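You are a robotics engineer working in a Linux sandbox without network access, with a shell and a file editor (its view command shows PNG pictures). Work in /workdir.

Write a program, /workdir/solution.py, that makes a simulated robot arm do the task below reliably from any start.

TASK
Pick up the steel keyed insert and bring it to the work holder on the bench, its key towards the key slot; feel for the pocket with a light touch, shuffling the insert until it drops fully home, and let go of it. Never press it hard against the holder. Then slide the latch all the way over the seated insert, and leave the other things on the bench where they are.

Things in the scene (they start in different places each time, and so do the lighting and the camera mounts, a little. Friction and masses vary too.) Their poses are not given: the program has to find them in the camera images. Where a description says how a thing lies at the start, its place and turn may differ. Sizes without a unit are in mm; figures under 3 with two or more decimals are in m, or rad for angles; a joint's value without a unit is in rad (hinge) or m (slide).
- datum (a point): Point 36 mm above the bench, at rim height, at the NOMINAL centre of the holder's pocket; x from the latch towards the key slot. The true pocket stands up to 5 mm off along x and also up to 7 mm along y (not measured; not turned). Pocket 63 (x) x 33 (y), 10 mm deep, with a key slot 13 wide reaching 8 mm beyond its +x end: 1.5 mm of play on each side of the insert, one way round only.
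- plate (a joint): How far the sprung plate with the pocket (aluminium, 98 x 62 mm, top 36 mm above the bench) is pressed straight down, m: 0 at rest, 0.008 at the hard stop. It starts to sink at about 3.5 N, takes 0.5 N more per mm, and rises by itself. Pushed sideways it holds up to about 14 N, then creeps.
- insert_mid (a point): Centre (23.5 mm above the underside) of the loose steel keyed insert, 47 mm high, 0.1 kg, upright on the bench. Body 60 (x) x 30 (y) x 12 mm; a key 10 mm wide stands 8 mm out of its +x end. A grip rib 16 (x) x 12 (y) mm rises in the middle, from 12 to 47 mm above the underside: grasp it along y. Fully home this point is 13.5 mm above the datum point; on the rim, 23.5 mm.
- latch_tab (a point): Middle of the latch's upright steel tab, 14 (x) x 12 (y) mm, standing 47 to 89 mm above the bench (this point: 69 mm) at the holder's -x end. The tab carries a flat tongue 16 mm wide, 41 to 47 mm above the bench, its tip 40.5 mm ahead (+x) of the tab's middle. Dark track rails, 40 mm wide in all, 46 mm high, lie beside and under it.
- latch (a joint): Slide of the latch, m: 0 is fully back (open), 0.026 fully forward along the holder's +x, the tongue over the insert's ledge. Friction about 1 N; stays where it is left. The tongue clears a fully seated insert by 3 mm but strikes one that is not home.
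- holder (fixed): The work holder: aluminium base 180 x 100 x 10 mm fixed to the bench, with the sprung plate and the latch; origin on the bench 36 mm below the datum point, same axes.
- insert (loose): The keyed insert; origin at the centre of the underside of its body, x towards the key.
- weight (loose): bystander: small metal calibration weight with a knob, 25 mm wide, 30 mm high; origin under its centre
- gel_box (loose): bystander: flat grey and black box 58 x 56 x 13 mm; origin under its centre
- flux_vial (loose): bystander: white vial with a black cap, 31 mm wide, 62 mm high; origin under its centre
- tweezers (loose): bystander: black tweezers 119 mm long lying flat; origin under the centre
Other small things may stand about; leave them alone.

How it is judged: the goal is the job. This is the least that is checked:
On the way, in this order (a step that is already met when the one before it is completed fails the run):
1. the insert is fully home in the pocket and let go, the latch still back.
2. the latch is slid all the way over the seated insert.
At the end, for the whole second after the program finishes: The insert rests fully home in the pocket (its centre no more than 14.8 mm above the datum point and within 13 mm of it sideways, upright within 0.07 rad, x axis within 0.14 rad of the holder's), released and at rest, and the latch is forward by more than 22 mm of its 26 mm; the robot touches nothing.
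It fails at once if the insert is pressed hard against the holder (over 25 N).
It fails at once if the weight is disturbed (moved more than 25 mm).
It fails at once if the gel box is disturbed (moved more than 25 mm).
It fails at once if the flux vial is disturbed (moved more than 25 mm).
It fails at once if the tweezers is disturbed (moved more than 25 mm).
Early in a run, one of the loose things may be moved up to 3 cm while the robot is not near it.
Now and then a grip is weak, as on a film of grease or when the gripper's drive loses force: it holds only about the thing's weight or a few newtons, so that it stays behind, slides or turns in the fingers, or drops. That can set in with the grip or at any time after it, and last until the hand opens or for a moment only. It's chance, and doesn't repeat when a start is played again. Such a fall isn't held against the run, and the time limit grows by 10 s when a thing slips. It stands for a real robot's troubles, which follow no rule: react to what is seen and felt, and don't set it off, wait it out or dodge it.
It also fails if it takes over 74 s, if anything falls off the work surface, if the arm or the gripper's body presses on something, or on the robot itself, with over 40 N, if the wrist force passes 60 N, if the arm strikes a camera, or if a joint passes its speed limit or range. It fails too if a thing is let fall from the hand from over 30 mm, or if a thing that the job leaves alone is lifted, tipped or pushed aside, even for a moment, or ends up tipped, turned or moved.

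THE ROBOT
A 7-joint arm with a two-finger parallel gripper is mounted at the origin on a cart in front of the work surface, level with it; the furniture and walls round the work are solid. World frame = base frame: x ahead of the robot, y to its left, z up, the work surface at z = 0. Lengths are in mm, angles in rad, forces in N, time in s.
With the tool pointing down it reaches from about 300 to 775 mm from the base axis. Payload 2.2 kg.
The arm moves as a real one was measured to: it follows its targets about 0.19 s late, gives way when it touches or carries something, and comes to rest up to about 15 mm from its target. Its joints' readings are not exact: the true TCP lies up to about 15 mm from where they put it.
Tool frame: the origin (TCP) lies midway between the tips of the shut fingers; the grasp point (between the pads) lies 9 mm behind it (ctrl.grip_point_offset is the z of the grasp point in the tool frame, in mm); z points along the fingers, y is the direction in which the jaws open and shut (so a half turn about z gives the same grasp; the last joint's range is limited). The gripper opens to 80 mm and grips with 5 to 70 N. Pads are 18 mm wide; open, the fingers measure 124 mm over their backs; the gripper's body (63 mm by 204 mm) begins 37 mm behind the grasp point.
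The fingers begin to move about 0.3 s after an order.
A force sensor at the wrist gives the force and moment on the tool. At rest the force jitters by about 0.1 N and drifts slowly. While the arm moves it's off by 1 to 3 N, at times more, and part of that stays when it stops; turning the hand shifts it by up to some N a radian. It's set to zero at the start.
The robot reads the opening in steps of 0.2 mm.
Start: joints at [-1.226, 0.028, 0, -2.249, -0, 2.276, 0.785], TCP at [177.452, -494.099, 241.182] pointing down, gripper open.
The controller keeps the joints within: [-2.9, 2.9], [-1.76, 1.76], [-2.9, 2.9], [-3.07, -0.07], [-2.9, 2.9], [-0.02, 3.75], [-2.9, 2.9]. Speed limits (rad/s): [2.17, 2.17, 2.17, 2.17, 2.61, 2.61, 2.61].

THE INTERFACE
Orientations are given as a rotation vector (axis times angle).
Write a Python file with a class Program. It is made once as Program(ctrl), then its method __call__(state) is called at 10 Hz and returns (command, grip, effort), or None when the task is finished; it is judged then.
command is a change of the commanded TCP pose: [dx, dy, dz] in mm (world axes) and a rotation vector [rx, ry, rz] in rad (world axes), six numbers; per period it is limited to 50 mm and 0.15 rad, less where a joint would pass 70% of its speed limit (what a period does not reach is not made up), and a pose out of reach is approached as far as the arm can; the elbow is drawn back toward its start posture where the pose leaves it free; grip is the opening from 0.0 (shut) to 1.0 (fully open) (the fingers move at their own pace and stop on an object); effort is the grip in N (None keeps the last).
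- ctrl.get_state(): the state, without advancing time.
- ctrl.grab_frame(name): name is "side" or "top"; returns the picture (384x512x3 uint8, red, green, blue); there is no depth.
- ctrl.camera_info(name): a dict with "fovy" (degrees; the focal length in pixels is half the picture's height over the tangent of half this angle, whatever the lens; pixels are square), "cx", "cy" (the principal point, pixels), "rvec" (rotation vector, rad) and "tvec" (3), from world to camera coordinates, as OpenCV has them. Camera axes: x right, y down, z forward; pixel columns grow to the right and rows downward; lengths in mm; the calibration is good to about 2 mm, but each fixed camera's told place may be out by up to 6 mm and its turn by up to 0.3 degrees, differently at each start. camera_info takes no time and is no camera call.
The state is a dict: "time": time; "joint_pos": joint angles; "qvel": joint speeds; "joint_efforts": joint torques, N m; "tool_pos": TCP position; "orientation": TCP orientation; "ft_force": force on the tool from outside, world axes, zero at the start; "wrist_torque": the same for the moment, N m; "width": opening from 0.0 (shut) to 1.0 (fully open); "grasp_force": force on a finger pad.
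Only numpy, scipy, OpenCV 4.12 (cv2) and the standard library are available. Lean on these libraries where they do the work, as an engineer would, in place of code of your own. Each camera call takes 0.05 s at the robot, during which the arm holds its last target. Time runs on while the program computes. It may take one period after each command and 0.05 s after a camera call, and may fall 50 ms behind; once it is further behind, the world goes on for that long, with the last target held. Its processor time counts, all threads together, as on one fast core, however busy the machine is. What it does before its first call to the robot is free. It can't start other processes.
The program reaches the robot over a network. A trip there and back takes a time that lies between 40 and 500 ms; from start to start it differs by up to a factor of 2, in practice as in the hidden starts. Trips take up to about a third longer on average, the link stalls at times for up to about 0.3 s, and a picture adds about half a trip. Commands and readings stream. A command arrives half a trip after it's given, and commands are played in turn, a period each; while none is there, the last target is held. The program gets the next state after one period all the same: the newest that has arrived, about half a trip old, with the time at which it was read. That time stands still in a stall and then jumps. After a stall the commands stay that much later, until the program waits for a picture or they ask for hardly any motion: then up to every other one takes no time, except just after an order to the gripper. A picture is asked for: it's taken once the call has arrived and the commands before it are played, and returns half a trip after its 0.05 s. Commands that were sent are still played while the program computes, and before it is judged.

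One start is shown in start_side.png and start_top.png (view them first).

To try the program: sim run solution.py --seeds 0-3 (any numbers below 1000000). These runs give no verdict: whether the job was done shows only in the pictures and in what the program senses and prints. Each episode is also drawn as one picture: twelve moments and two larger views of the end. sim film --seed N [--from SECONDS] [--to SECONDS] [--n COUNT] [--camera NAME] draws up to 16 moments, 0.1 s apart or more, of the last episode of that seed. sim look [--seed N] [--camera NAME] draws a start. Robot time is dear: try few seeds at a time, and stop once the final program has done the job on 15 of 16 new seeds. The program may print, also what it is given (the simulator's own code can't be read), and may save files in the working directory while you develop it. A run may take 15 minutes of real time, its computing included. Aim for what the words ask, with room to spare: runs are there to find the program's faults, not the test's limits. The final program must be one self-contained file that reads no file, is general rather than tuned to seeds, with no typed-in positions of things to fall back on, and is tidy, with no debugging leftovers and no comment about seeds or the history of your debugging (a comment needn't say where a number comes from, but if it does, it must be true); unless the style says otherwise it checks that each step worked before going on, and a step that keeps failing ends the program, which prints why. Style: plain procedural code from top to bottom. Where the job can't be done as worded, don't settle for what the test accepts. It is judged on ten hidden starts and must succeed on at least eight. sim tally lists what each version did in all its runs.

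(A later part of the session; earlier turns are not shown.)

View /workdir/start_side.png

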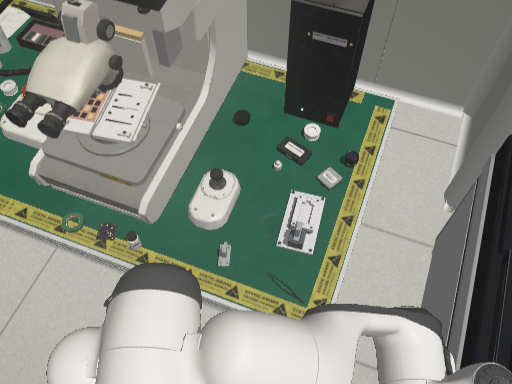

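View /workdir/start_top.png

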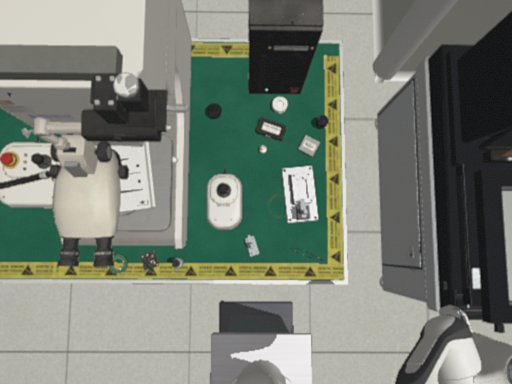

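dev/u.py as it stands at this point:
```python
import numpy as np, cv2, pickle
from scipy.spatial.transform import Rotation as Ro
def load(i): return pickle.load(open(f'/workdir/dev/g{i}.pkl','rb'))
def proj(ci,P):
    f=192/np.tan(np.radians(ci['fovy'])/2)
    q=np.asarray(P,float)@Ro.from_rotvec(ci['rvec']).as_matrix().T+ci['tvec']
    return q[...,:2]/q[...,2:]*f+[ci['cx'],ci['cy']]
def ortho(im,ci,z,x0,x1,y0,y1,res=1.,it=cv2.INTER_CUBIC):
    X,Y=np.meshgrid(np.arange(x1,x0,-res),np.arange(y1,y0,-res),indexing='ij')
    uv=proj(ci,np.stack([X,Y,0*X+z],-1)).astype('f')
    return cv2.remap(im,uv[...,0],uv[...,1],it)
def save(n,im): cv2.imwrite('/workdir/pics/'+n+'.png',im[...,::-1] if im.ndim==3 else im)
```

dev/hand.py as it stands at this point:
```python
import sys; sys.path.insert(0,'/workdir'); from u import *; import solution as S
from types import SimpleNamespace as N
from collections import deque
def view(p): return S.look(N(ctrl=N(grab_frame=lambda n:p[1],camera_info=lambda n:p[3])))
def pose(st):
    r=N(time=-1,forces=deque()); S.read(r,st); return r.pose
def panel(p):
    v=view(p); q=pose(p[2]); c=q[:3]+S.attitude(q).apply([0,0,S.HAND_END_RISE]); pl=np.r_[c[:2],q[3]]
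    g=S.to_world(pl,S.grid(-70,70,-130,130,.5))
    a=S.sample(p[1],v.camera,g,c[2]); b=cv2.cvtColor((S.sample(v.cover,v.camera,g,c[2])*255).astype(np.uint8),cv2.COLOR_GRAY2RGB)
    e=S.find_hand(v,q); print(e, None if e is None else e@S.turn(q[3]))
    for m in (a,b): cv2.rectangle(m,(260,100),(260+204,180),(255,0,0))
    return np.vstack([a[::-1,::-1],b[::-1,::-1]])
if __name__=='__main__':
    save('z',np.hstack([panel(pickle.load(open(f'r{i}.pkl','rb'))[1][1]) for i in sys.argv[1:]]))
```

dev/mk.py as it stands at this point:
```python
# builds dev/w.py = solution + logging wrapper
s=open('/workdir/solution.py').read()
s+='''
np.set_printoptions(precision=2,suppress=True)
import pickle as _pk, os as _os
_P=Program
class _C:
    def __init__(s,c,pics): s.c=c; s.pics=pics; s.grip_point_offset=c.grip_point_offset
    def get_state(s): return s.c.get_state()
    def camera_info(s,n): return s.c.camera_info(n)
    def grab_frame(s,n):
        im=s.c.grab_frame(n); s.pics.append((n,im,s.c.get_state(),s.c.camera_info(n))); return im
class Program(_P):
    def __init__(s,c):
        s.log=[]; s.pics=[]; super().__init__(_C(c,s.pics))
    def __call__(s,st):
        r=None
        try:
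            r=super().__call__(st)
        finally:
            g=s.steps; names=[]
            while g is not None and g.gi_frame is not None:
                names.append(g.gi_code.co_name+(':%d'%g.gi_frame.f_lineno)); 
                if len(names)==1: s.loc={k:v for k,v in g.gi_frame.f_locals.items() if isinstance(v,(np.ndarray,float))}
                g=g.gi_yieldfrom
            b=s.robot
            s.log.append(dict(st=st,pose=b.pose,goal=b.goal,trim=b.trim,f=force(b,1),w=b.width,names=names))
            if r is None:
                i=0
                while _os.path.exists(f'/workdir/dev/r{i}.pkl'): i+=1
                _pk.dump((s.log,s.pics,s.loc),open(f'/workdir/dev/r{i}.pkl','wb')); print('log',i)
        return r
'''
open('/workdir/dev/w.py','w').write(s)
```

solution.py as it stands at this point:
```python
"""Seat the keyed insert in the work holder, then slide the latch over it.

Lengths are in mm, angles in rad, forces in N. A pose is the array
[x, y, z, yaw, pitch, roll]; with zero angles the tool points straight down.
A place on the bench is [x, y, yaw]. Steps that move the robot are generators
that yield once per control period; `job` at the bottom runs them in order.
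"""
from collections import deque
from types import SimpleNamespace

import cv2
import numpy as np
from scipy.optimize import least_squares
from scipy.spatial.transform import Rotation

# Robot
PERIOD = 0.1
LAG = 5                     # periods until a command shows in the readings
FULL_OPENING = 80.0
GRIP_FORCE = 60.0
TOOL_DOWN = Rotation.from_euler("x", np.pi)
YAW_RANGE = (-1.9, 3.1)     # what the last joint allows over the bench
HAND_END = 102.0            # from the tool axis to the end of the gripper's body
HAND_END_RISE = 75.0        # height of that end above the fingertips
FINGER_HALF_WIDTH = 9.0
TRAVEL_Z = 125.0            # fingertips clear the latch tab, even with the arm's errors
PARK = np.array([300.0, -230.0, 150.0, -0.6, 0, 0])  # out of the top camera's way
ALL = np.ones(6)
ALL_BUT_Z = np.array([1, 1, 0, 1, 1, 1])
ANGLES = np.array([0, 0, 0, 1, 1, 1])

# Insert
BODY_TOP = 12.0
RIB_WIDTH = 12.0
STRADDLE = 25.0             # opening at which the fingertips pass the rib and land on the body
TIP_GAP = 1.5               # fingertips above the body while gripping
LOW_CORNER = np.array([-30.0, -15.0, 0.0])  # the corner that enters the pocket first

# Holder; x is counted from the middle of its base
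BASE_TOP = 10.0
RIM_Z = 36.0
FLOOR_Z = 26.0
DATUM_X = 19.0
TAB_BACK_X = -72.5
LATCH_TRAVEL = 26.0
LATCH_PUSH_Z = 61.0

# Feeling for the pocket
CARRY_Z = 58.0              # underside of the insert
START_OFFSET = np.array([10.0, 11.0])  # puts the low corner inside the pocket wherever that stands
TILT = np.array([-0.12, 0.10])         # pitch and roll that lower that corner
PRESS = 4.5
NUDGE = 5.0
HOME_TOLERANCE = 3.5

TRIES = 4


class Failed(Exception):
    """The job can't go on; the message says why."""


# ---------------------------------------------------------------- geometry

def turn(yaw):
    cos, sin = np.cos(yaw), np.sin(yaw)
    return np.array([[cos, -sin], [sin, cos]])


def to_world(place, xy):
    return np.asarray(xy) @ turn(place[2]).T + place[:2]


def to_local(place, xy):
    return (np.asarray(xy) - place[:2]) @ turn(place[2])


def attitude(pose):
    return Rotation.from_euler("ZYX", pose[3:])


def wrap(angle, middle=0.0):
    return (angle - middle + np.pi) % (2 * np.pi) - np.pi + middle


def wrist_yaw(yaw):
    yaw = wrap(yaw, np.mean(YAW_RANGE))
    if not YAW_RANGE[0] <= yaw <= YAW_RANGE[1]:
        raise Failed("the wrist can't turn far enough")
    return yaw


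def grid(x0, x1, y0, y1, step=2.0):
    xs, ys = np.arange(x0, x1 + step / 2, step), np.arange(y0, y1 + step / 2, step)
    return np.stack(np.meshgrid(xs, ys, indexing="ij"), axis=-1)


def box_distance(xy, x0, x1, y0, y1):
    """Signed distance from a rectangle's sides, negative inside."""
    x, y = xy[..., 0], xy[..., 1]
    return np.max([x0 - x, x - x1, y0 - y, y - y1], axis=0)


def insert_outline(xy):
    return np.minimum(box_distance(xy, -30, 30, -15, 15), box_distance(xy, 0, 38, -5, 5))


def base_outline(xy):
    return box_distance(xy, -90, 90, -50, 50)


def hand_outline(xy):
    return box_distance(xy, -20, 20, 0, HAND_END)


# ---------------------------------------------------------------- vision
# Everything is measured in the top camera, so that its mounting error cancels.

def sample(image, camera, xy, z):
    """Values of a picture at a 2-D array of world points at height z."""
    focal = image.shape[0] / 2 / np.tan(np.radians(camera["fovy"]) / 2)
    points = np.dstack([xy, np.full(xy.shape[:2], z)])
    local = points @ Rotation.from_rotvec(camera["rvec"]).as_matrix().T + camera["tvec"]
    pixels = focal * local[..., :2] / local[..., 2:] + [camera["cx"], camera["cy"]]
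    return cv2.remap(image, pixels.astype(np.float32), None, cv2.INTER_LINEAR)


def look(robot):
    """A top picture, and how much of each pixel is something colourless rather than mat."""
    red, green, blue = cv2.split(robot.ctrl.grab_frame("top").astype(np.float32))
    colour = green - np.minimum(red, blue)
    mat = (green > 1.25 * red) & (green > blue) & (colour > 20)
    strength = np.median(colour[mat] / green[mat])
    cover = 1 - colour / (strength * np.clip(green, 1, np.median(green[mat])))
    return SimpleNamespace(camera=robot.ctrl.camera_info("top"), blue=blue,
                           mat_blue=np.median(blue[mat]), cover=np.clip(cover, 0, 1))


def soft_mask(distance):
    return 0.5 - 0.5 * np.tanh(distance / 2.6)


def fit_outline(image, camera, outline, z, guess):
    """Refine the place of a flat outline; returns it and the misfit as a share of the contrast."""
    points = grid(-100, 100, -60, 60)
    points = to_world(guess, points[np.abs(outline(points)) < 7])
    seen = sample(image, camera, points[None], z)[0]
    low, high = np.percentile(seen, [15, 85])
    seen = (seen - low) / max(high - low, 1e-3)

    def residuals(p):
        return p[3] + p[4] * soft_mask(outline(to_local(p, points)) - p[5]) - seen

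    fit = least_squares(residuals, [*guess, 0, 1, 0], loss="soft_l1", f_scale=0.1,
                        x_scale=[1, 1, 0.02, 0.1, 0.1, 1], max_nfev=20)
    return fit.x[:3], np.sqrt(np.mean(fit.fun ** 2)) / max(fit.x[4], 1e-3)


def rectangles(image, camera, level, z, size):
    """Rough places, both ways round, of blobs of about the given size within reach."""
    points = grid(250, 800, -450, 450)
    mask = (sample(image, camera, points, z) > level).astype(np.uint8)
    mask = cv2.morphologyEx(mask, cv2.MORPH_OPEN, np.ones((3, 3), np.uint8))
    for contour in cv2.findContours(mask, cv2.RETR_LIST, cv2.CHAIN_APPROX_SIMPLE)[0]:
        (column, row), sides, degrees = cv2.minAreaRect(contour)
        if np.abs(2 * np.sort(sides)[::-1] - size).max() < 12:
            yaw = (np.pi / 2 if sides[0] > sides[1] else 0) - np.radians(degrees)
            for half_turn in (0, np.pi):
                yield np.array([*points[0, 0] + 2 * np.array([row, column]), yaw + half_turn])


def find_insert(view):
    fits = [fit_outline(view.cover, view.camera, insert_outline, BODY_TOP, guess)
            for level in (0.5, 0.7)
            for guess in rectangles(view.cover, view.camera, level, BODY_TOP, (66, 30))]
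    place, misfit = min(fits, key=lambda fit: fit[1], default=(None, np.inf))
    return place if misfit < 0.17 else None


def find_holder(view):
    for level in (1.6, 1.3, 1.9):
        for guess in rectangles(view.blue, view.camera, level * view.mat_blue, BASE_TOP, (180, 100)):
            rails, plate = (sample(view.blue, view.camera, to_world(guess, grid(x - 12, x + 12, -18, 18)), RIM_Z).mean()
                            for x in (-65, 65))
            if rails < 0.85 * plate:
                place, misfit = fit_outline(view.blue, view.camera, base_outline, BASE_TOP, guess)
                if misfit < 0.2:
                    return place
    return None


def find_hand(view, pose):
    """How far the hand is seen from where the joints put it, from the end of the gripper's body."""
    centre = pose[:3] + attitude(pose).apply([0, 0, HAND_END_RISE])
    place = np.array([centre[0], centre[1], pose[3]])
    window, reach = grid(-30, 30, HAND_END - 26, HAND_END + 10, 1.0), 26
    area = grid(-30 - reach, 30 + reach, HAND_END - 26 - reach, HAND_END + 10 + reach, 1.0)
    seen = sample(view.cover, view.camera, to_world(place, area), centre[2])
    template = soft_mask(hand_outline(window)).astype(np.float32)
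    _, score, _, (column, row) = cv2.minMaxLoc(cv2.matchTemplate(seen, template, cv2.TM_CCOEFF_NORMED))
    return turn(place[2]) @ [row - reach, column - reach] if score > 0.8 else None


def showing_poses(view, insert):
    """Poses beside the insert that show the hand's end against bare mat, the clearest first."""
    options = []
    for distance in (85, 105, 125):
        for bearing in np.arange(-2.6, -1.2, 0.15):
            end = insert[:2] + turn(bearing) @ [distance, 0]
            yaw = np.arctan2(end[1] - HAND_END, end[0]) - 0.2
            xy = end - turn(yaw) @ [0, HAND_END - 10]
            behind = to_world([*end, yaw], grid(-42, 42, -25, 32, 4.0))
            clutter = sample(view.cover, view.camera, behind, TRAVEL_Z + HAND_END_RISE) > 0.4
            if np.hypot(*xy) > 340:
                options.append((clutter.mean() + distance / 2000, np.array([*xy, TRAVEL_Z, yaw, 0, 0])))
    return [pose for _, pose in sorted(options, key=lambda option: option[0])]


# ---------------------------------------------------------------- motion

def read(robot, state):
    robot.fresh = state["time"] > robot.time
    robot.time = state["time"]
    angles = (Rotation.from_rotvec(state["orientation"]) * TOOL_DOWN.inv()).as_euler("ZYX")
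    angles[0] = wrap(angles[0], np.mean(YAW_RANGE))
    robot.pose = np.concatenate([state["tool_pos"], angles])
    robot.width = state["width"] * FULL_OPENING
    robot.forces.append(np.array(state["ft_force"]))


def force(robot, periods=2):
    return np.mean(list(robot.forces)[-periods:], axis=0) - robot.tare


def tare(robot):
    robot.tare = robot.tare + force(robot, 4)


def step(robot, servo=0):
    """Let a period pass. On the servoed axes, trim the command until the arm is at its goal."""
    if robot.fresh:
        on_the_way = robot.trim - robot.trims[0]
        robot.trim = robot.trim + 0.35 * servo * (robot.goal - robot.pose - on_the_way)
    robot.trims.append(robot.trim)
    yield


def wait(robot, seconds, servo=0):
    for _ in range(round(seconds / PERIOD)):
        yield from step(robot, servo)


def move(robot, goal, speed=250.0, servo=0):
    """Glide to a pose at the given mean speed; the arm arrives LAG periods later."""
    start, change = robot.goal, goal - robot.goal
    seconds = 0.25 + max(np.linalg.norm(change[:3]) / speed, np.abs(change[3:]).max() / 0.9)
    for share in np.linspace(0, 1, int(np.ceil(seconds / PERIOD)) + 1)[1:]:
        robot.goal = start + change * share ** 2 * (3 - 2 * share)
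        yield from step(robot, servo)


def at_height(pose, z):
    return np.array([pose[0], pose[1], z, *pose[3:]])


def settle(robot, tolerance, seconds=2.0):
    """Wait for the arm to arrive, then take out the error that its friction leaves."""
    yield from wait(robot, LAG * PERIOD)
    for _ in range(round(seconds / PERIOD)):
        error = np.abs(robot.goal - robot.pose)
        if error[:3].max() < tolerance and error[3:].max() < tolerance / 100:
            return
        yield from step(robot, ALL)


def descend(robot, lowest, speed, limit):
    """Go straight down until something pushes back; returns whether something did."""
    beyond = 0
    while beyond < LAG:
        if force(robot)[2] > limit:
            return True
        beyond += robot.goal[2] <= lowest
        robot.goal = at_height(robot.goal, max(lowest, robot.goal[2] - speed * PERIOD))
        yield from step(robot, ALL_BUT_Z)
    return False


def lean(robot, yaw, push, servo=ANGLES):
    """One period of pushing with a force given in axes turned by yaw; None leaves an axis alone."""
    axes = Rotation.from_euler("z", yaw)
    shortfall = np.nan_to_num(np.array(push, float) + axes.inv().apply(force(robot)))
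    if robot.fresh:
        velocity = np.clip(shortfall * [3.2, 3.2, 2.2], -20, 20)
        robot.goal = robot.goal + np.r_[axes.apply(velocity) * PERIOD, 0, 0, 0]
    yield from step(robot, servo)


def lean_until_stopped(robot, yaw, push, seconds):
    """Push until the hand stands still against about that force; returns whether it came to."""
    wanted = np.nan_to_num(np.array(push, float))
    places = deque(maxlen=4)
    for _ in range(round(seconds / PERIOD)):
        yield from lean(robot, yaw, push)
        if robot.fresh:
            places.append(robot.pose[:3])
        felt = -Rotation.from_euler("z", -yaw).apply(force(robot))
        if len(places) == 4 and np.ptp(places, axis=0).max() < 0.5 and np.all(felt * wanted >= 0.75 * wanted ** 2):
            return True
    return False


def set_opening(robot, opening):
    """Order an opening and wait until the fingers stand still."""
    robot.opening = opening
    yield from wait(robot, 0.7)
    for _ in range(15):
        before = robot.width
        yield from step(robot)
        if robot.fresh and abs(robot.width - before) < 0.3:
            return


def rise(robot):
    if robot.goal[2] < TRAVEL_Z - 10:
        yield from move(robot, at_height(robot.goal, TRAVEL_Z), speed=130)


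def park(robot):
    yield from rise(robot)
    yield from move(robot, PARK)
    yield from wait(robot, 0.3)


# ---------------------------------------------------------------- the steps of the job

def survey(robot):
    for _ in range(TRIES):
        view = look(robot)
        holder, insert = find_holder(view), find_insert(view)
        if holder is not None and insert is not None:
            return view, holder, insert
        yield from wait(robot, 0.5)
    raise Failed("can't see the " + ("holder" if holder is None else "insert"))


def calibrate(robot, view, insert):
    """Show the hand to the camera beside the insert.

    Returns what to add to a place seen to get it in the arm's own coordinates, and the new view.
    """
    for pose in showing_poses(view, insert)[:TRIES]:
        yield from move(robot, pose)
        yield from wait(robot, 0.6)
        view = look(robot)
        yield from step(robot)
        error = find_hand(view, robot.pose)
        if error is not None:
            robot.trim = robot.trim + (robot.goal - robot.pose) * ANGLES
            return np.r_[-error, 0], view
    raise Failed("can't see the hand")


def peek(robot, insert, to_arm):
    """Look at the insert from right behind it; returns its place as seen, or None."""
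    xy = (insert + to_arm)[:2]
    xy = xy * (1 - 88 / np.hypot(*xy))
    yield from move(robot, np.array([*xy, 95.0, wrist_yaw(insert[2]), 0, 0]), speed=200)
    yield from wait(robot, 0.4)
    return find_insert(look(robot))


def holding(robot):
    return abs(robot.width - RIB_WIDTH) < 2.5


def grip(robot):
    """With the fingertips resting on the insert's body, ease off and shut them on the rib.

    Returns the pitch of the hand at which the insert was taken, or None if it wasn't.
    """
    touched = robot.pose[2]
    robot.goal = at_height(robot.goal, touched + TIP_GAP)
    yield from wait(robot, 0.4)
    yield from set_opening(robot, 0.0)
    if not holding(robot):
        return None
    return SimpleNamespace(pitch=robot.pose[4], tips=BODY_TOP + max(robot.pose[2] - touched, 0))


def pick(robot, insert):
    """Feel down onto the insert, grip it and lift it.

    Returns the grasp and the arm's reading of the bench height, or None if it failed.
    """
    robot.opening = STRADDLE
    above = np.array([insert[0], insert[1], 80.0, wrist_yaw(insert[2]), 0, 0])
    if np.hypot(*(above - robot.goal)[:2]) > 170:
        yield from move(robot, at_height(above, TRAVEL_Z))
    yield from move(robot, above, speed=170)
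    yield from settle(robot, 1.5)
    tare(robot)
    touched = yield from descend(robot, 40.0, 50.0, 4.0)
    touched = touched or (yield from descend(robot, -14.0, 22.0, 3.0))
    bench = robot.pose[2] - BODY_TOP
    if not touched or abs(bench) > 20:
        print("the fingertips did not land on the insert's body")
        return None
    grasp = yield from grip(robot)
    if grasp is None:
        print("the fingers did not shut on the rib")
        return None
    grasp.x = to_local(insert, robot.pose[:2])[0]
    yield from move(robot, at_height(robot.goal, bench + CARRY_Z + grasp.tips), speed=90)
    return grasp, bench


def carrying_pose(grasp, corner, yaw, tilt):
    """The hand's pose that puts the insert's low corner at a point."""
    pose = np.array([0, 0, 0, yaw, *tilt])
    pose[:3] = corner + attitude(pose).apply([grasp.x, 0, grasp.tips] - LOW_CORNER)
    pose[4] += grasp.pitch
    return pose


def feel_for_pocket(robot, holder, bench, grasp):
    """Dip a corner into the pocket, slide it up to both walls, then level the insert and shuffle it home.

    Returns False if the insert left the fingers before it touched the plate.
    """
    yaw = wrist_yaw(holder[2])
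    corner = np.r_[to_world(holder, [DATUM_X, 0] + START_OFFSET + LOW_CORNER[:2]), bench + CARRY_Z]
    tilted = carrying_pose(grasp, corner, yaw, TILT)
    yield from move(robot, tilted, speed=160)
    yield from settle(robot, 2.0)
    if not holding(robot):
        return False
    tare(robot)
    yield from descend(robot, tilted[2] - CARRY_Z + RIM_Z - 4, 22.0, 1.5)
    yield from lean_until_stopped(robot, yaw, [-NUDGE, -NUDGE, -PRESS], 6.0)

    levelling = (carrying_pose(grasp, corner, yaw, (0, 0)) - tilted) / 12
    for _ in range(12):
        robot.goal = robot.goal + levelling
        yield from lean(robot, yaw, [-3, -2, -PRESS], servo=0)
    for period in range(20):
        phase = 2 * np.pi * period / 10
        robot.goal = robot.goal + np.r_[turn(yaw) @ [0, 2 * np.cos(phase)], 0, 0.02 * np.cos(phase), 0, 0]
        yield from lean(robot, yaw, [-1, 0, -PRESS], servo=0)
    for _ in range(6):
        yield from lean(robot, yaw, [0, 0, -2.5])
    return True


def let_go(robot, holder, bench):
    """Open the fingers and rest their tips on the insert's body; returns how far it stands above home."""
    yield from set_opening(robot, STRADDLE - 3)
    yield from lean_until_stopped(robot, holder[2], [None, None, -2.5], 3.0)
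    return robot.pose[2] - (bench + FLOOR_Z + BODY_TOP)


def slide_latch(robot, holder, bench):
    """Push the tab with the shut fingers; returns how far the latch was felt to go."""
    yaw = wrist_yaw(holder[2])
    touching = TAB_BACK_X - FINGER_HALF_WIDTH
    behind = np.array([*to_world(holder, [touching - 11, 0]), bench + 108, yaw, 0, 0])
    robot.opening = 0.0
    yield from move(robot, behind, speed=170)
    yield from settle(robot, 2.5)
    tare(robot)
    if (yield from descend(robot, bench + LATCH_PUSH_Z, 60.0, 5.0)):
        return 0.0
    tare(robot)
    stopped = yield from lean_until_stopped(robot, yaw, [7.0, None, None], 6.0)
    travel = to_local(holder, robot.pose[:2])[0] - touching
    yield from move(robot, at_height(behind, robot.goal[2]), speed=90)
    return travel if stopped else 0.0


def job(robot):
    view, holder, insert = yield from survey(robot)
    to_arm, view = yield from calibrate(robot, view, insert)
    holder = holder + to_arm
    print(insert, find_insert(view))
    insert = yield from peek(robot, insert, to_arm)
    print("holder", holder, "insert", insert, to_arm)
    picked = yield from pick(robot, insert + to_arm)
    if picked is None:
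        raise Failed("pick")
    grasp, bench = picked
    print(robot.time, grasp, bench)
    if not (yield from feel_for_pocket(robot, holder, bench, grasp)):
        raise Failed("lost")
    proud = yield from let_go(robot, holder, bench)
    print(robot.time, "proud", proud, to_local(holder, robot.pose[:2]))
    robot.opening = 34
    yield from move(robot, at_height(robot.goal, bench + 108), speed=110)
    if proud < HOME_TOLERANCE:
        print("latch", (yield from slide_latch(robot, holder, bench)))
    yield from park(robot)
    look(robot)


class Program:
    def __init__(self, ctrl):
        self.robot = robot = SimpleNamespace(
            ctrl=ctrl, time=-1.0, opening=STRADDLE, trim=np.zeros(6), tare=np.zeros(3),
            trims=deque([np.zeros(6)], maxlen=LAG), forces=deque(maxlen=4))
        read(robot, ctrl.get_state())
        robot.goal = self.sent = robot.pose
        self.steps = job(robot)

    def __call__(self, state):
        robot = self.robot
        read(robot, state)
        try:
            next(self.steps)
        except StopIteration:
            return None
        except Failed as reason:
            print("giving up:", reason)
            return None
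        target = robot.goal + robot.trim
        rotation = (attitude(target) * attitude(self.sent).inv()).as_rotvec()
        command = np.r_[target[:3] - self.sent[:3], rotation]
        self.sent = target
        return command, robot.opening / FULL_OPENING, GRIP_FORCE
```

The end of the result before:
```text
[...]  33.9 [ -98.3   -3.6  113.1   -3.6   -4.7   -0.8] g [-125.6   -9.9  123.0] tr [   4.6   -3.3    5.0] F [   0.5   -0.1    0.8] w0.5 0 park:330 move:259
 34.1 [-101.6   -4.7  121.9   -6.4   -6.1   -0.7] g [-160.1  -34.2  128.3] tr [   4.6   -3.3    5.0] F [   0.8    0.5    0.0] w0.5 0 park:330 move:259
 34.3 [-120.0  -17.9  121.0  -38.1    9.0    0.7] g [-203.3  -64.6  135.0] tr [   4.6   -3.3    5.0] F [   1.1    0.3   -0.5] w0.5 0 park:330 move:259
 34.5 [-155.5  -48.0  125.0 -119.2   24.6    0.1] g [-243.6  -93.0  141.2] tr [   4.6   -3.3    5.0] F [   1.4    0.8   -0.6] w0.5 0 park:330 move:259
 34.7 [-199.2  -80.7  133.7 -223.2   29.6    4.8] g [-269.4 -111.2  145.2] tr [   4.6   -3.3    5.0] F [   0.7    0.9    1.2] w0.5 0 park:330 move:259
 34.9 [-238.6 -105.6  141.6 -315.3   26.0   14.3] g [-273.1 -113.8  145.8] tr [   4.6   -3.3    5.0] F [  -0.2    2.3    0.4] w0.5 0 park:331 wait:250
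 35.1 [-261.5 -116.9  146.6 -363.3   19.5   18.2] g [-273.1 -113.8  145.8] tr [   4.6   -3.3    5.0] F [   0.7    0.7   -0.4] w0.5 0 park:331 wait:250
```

```bash
cd /workdir/dev; cat > end.py <<'E'
import sys; sys.path.insert(0,'/workdir'); from u import *; import solution as S
from hand import view
rows=[[],[]]
for i in sys.argv[1:]:
    log,pics,loc=pickle.load(open(f'r{i}.pkl','rb')); h=S.find_holder(view(pics[0]))
    for r,p in zip(rows,(pics[0],pics[-1])):
        m=S.sample(p[1],p[3],S.to_world(h,S.grid(-100,100,-55,55,.5)),45)[::-1,::-1].copy()
        for x in range(-100,100,10): cv2.line(m,(0,(100-x)*2),(16 if x%50==0 else 6,(100-x)*2),(255,0,0))
        cv2.putText(m,i,(20,20),0,.6,(255,0,0),2); r.append(m)
save('z',np.vstack([np.hstack(r) for r in rows]))
E
python3 end.py 4
```

View /workdir/pics/z.png

View /workdir/pics/film_14_0.png

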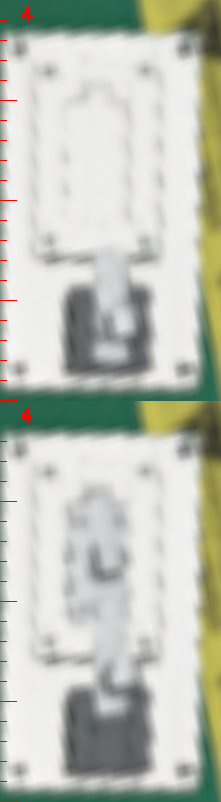

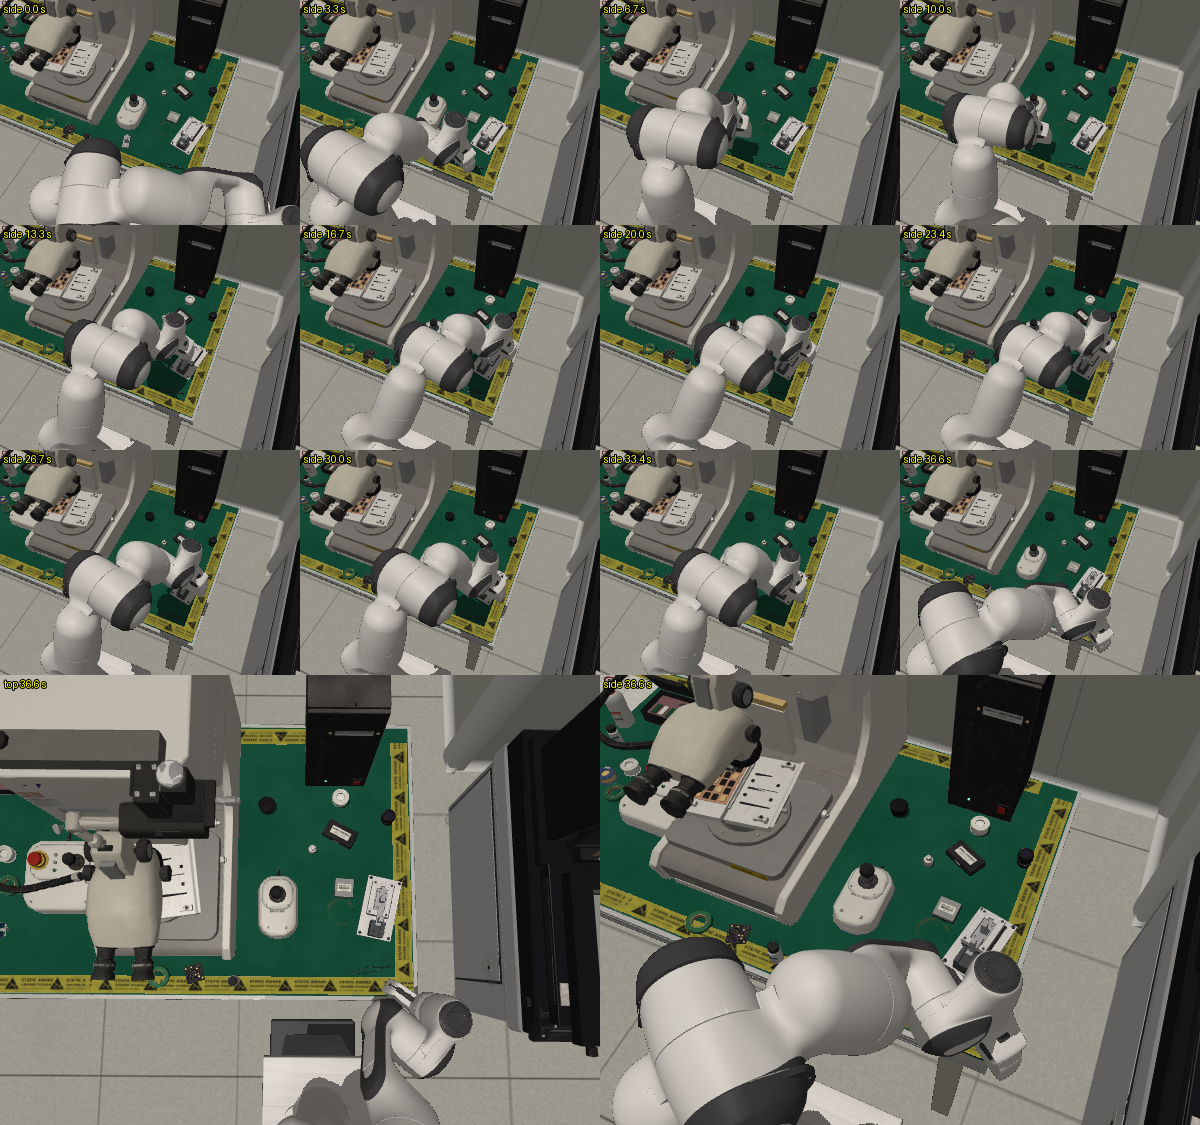

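```bash
cd /workdir; python3 - <<'E'
s=open('solution.py').read()
a=s.index('# ---------------------------------------------------------------- motion')
b=s.index('class Program:')
new='''def latch_seen_forward(view, holder):
    """Whether the bright slider has left the stretch of dark track that it covers when back."""
    track = sample(view.blue, view.camera, to_world(holder, grid(-79, -61, -3, 3)), TONGUE_TOP)
    base = sample(view.blue, view.camera, to_world(holder, grid(-80, 80, -44, 44)), BASE_TOP)
    return track.mean(axis=1).max() < 0.62 * np.percentile(base, 75)


# ---------------------------------------------------------------- motion

def read(robot, state):
    robot.fresh = state["time"] > robot.time  # false while the link stalls
    robot.time = state["time"]
    angles = (Rotation.from_rotvec(state["orientation"]) * TOOL_DOWN.inv()).as_euler("ZYX")
    angles[0] = wrap(angles[0], np.mean(YAW_RANGE))
    robot.pose = np.concatenate([state["tool_pos"], angles])
    robot.width = state["width"] * FULL_OPENING
    robot.squeeze = state["grasp_force"]
    robot.forces.append(np.array(state["ft_force"]))


def force(robot, periods=2):
    return np.mean(list(robot.forces)[-periods:], axis=0) - robot.tare


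def tare(robot):
    robot.tare = robot.tare + force(robot, 4)


def holding(robot):
    return abs(robot.width - RIB_WIDTH) < 2.5


def step(robot, servo=0):
    """Let a period pass. On the servoed axes, trim the command until the arm is at its goal."""
    if robot.fresh:
        on_the_way = robot.trim - robot.trims[0]
        robot.trim = robot.trim + 0.35 * servo * (robot.goal - robot.pose - on_the_way)
    robot.trims.append(robot.trim)
    yield


def wait(robot, seconds):
    for _ in range(round(seconds / PERIOD)):
        yield from step(robot)


def move(robot, goal, speed=250.0):
    """Glide to a pose at about the given mean speed; the arm arrives LAG periods later."""
    start, change = robot.goal, goal - robot.goal
    seconds = 0.25 + max(np.linalg.norm(change[:3]) / speed, np.abs(change[3:]).max() / 0.9)
    for share in np.linspace(0, 1, int(np.ceil(seconds / PERIOD)) + 1)[1:]:
        robot.goal = start + change * share ** 2 * (3 - 2 * share)
        yield from step(robot)


def while_holding(robot, motion):
    """Run a motion, but break it off if the insert leaves the fingers; returns whether it is still held."""
    for _ in motion:
        yield
        if not holding(robot):
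            return False
    return True


def at_height(pose, z):
    return np.array([pose[0], pose[1], z, *pose[3:]])


def settle(robot, tolerance):
    """Wait for the arm to arrive, then take out the error that its friction leaves."""
    yield from wait(robot, LAG * PERIOD)
    for _ in range(20):
        error = np.abs(robot.goal - robot.pose)
        if error[:3].max() < tolerance and error[3:].max() < tolerance / 100:
            return
        yield from step(robot, ALL)


def descend(robot, lowest, speed, limit):
    """Go straight down until something pushes back; returns whether something did."""
    tare(robot)
    waited = 0
    while waited < LAG:
        if force(robot)[2] > limit:
            return True
        if robot.fresh:
            waited += robot.goal[2] <= lowest
            robot.goal = at_height(robot.goal, max(lowest, robot.goal[2] - speed * PERIOD))
        yield from step(robot, ALL_BUT_Z)
    return False


def lean(robot, yaw, push, servo=ANGLES):
    """One period of pushing with a force given in axes turned by yaw; None leaves an axis alone."""
    axes = Rotation.from_euler("z", yaw)
    shortfall = np.nan_to_num(np.array(push, float) + axes.inv().apply(force(robot)))
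    if robot.fresh:
        velocity = np.clip(shortfall * GIVE, -20, 20)
        robot.goal = robot.goal + np.r_[axes.apply(velocity) * PERIOD, 0, 0, 0]
    yield from step(robot, servo)


def lean_until_stopped(robot, yaw, push, seconds, too_far=lambda: False):
    """Push until the hand stands still against about that force; returns whether it did."""
    wanted = np.nan_to_num(np.array(push, float))
    places = deque(maxlen=4)
    for _ in range(round(seconds / PERIOD)):
        yield from lean(robot, yaw, push)
        if too_far():
            break
        if robot.fresh:
            places.append(robot.pose[:3])
        felt = -Rotation.from_euler("z", -yaw).apply(force(robot))
        still = len(places) == places.maxlen and np.ptp(places, axis=0).max() < 0.5
        if still and np.all(felt * wanted >= 0.75 * wanted ** 2):
            return True
    return False


def set_opening(robot, opening):
    """Order an opening and wait until the fingers stand still."""
    robot.opening = opening
    yield from wait(robot, 0.7)
    for _ in range(15):
        before = robot.width
        yield from step(robot)
        if robot.fresh and abs(robot.width - before) < 0.3:
            return


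def rise(robot, z=TRAVEL_Z):
    if robot.goal[2] < z - 5:
        yield from move(robot, at_height(robot.goal, z), speed=120)


def park_and_look(robot):
    yield from rise(robot)
    yield from move(robot, PARK)
    yield from wait(robot, 0.3)
    return look(robot)


# ---------------------------------------------------------------- the steps of the job

def survey(robot):
    """Find the holder and the insert while the arm is still out of the way."""
    for _ in range(TRIES):
        view = look(robot)
        holder, insert = find_holder(view), find_insert(view)
        if holder is not None and insert is not None:
            return view, holder, insert
        yield from wait(robot, 0.5)
    raise Failed("can't see the " + ("holder" if holder is None else "insert"))


def calibrate(robot, view, insert):
    """Show the hand to the camera; returns what to add to a place seen to get it in the arm's coordinates."""
    for pose in showing_poses(view, insert)[::2][:TRIES]:
        yield from move(robot, pose)
        yield from wait(robot, 0.6)
        view = look(robot)
        yield from step(robot)
        error = find_hand(view, robot.pose)
        if error is not None:
            return np.r_[-error, 0]
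    raise Failed("can't see the hand")


def locate_insert(robot, expected, to_arm):
    """Look for the insert on the bench from right behind where it should be, or else from afar."""
    behind = expected[:2] * (1 - 88 / np.hypot(*expected[:2]))
    yield from rise(robot, PEEK_Z)
    yield from move(robot, np.array([*behind, PEEK_Z, wrist_yaw(expected[2]), 0, 0]), speed=200)
    yield from wait(robot, 0.4)
    seen = find_insert(look(robot))
    if seen is None:
        seen = find_insert((yield from park_and_look(robot)))
    if seen is None:
        raise Failed("can't see the insert standing on the bench")
    return seen + to_arm


def hover(robot, place, z):
    """Bring the fingers over a place, opened to straddle the rib."""
    robot.opening = STRADDLE
    pose = np.array([place[0], place[1], z, wrist_yaw(place[2]), 0, 0])
    if np.hypot(*(pose - robot.goal)[:2]) > 150:
        yield from move(robot, at_height(pose, TRAVEL_Z))
    yield from move(robot, pose, speed=170)
    yield from settle(robot, 1.5)


def grip(robot, insert):
    """With the fingertips on the insert's body, shut them on the rib.

    Returns how the hand lies on the insert, or None if it has no firm hold.
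    """
    yield from set_opening(robot, 0.0)
    if holding(robot) and robot.squeeze > GRIP_FORCE / 2:
        return SimpleNamespace(x=to_local(insert, robot.pose[:2])[0], pitch=robot.pose[4])
    print("no firm hold on the rib")
    yield from set_opening(robot, STRADDLE)
    return None


def pick_from_bench(robot, insert):
    """Feel down onto the insert and grip it; returns the grasp (or None) and the bench's height as felt."""
    yield from hover(robot, insert, 78.0)
    touched = yield from descend(robot, BODY_TOP - 28, 30.0, 3.0)
    bench = robot.pose[2] - BODY_TOP
    robot.goal = at_height(robot.goal, robot.pose[2] + 1.5)
    if not touched or abs(bench) > 20:
        print("the fingertips did not land on the insert's body")
        return None, bench
    yield from wait(robot, 0.4)
    return (yield from grip(robot, insert)), bench


def rest_on_insert(robot, insert, bench):
    """Come down afresh on an insert that lies on the plate, until the fingertips rest on its body."""
    yield from set_opening(robot, WIDE)
    yield from rise(robot, bench + RIM_Z + 58)
    yield from hover(robot, insert, bench + RIM_Z + 58)
    if not (yield from descend(robot, bench + FLOOR_Z, 22.0, 2.0)):
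        raise Failed("the insert is not under the hand")
    yield from lean_until_stopped(robot, insert[2], [None, None, -PRESS], 2.0)


def carrying_pose(grasp, corner, yaw, tilt):
    """The hand's pose that puts the insert's low corner at a point."""
    pose = np.array([0, 0, 0, yaw, *tilt])
    pose[:3] = corner + attitude(pose).apply([grasp.x, 0, BODY_TOP] - LOW_CORNER)
    pose[4] += grasp.pitch
    return pose


def carry(robot, pose, bench):
    yield from rise(robot, max(robot.pose[2] + 25, bench + LIFT_Z + BODY_TOP))
    yield from wait(robot, 0.3)
    yield from move(robot, pose, speed=160)
    yield from settle(robot, 2.0)


def feel_for_pocket(robot, holder, bench, grasp, corner):
    """Dip the low corner into the pocket, slide it up to both walls, then level the insert and shuffle it home."""
    yaw = wrist_yaw(holder[2])
    tilted = carrying_pose(grasp, corner, yaw, TILT)

    def past_pocket(axis):
        return lambda: (to_local(holder, robot.pose[:2]) - [DATUM_X + grasp.x, 0])[axis] < -SEARCH_LIMIT

    yield from descend(robot, tilted[2] - corner[2] + bench + RIM_Z - 8, 24.0, 1.5)
    yield from lean_until_stopped(robot, yaw, [None, -NUDGE, -PRESS], 5.0, past_pocket(1))
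    yield from lean_until_stopped(robot, yaw, [-NUDGE, -2.0, -PRESS], 5.0, past_pocket(0))

    levelling = (carrying_pose(grasp, corner, yaw, (0, 0)) - tilted) / 12
    for _ in range(12):
        robot.goal = robot.goal + levelling
        yield from lean(robot, yaw, [-2.0, -1.0, -PRESS], servo=0)
    for period in range(20):
        swing = np.cos(2 * np.pi * period / 10)
        robot.goal = robot.goal + np.r_[turn(yaw) @ [0, 2.0 * swing], 0, 0.02 * swing, 0, 0]
        yield from lean(robot, yaw, [0, 0, -PRESS], servo=PITCH_AND_ROLL * (period >= LAG))


def touch_with_opening(robot, yaw, opening):
    """Open the fingers and rest their tips on what is below; returns its height."""
    yield from set_opening(robot, opening)
    yield from lean_until_stopped(robot, yaw, [0, 0, -PRESS], 4.0)
    return robot.pose[2]


def let_go(robot, holder, bench):
    """Release the insert and feel how far its body stands above the rim; returns whether it is home."""
    body = yield from touch_with_opening(robot, holder[2], STRADDLE)
    rim = yield from touch_with_opening(robot, holder[2], WIDE)
    print(f"the insert's body stands {body - rim:.1f} mm above the rim, {body - bench:.1f} mm above the bench")
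    return body - rim < HOME_STEP + 3 and abs(body - bench - RIM_Z - HOME_STEP) < 7


def seat_insert(robot, holder, insert, to_arm):
    """Get the insert home, taking it up again wherever a try leaves it; returns the bench's height."""
    on_plate = False
    for _ in range(2 * TRIES):
        if on_plate:
            yield from rest_on_insert(robot, insert, bench)
            grasp = yield from grip(robot, insert)
        else:
            insert = yield from locate_insert(robot, insert, to_arm)
            grasp, bench = yield from pick_from_bench(robot, insert)
        if grasp is None:
            continue

        corner = np.r_[to_world(holder, [DATUM_X, 0] + START_OFFSET + LOW_CORNER[:2]), bench + CARRY_Z]
        above = carrying_pose(grasp, corner, wrist_yaw(holder[2]), TILT)
        held = yield from while_holding(robot, carry(robot, above, bench))
        on_plate = on_plate or np.hypot(*(robot.pose - above)[:2]) < 20
        if held and (yield from while_holding(robot, feel_for_pocket(robot, holder, bench, grasp, corner))):
            if (yield from let_go(robot, holder, bench)):
                return bench
            print("the insert is not home")
        else:
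            print("the insert slipped out of the fingers")
        insert = np.r_[to_world(robot.pose[[0, 1, 3]], [-grasp.x, 0]), robot.pose[3]]
        if on_plate:
            # The fingers may have slid backwards along the rib; the insert stops at the pocket's wall.
            x, y = to_local(holder, insert[:2])
            insert[:2] = to_world(holder, [max(x, DATUM_X), y])
    raise Failed("can't get the insert home")


def push_latch(robot, holder, bench):
    """Push the tab forward with the shut fingers; returns whether it stopped about where its track ends."""
    yaw = wrist_yaw(holder[2])
    touching = TAB_BACK_X - FINGER_HALF_WIDTH
    behind = np.array([*to_world(holder, [touching - 10, 0]), bench + OVER_TAB_Z, yaw, 0, 0])
    yield from rise(robot, behind[2])
    robot.opening = 0.0
    yield from move(robot, behind, speed=170)
    yield from settle(robot, 2.5)
    if (yield from descend(robot, bench + LATCH_PUSH_Z, 50.0, 5.0)):
        print("the fingers met something on the way down behind the tab")
        return False
    tare(robot)

    def travel():
        return to_local(holder, robot.pose[:2])[0] - touching

    stopped = yield from lean_until_stopped(robot, yaw, [LATCH_PUSH, None, None], 6.0,
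                                            lambda: travel() > LATCH_TRAVEL + 12)
    pushed = travel()
    print(f"the tab was pushed about {pushed:.0f} mm")
    yield from move(robot, at_height(behind, robot.goal[2] + 8), speed=90)
    return stopped and pushed > LATCH_TRAVEL - 7


def job(robot):
    view, holder_seen, insert_seen = yield from survey(robot)
    to_arm = yield from calibrate(robot, view, insert_seen)
    holder = holder_seen + to_arm
    bench = yield from seat_insert(robot, holder, insert_seen + to_arm, to_arm)
    for _ in range(TRIES):
        if (yield from push_latch(robot, holder, bench)):
            if latch_seen_forward((yield from park_and_look(robot)), holder_seen):
                print("done: the insert is home and latched")
                return
    yield from rise(robot)
    raise Failed("the latch won't go all the way")


'''
s=s[:a]+new+s[b:]
s=s.replace('''ANGLES = np.array([0, 0, 0, 1, 1, 1])
''','''ANGLES = np.array([0, 0, 0, 1, 1, 1])
PITCH_AND_ROLL = np.array([0, 0, 0, 0, 1, 1])
GIVE = np.array([3.4, 3.4, 2.2])  # mm/s of motion per N that a push falls short
''')
s=s.replace('''PARK =''','''PEEK_Z = 105.0
PARK =''')
s=s.replace('''TIP_GAP = 1.5               # fingertips above the body while gripping
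''','''WIDE = 41.0                 # opening at which they pass the body too and land on the rim
''')
s=s.replace('''LATCH_PUSH_Z = 61.0
''','''TONGUE_TOP = 47.0
OVER_TAB_Z = 116.0
LATCH_PUSH_Z = 62.0
LATCH_PUSH = 7.0
''')
s=s.replace('''CARRY_Z = 58.0              # underside of the insert
START_OFFSET = np.array([10.0, 11.0])''','''LIFT_Z = 48.0               # underside of the insert when it sets off
CARRY_Z = 64.0              # and when it arrives over the plate
START_OFFSET = np.array([12.0, 12.0])''')
s=s.replace('''HOME_TOLERANCE = 3.5
''','''SEARCH_LIMIT = 14.0         # no wall of the pocket stops the insert this far past the datum
HOME_STEP = 2.0             # a seated body stands this far above the rim
''')
open('solution.py','w').write(s)
s=open('dev/mk.py').read()
s=s.replace("if len(names)==1: s.loc={k:v for k,v in g.gi_frame.f_locals.items() if isinstance(v,(np.ndarray,float))}","if g.gi_code.co_name in ('job','seat_insert'): s.loc.update({k:v for k,v in g.gi_frame.f_locals.items() if isinstance(v,(np.ndarray,float,SimpleNamespace)) and k not in ('robot','view')})").replace("s.log=[];","s.log=[]; s.loc={};").replace("print('log',i)","print('log',i,{k:s.loc.get(k) for k in ('holder','insert','to_arm','bench','grasp')})")
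open('dev/mk.py','w').write(s)
E
python3 dev/mk.py; sim run dev/w.py --seeds 1-4
```

```text
seed 1: ran (40.61 s, 0.11 s of it while the program computed)
  peaks (forces smoothed over 0.04 s; joint_speed as a share of its limit): {'wrist_N': 9.45, 'joint_speed': 0.25}
  printed:
    the insert's body stands 0.6 mm above the rim, 36.1 mm above the bench
    the tab was pushed about 27 mm
    done: the insert is home and latched
    log 5 {'holder': array([ 557.25, -124.44,    0.2 ]), 'insert': array([467.98,  34.03,   0.32]), 'to_arm': array([ 5.96, -7.84,  0.  ]), 'bench': np.float64(4.6878040927402616), 'grasp': namespace(x=np.float64(3.568004143741572), pitch=np.float64(-0.01041884543700422))}
seed 2: ran (40.55 s, 0.12 s of it while the program computed)
  peaks (forces smoothed over 0.04 s; joint_speed as a share of its limit): {'wrist_N': 9.55, 'joint_speed': 0.26}
  printed:
    the insert's body stands 0.0 mm above the rim, 36.7 mm above the bench
    the tab was pushed about 29 mm
    done: the insert is home and latched
    log 6 {'holder': array([ 536.19, -106.26,   -0.18]), 'insert': array([440.32,  73.23,   0.23]), 'to_arm': array([-2.73, -3.09,  0.  ]), 'bench': np.float64(4.336424592314398), 'grasp': namespace(x=np.float64(3.684334438889561), pitch=np.float64(-0.010888356326992366))}
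seed 3: ran (60.99 s, 0.06 s of it while the program computed)
  peaks (forces smoothed over 0.04 s; joint_speed as a share of its limit): {'wrist_N': 9.73, 'joint_speed': 0.4}
  printed:
    no firm hold on the rib
    no firm hold on the rib
    the insert's body stands 0.3 mm above the rim, 37.0 mm above the bench
    the tab was pushed about 28 mm
    done: the insert is home and latched
    log 8 {'holder': array([ 520.34, -157.41,    0.07]), 'insert': array([459.24,  30.87,  -0.42]), 'to_arm': array([1.46, 2.62, 0.  ]), 'bench': np.float64(4.493944632847107), 'grasp': namespace(x=np.float64(2.4485958194280437), pitch=np.float64(-0.00921778836843301))}
seed 4: ran (41.33 s, 0.11 s of it while the program computed)
  peaks (forces smoothed over 0.04 s; joint_speed as a share of its limit): {'wrist_N': 9.91, 'joint_speed': 0.32}
  printed:
    the insert's body stands -0.0 mm above the rim, 38.6 mm above the bench
    the tab was pushed about 29 mm
    done: the insert is home and latched
    log 7 {'holder': array([ 609.13, -179.04,   -0.19]), 'insert': array([443.19,  52.24,   0.39]), 'to_arm': array([ 8.44, -3.28,  0.  ]), 'bench': np.float64(4.377894396859695), 'grasp': namespace(x=np.float64(3.4076894576949757), pitch=np.float64(-0.010486809359004035))}
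seed 1 drawn, picture: /workdir/pics/film_18_1.png
seed 2 drawn, picture: /workdir/pics/film_18_2.png
seed 3 drawn, picture: /workdir/pics/film_18_3.png
seed 4 drawn, picture: /workdir/pics/film_18_4.png
4 run
```

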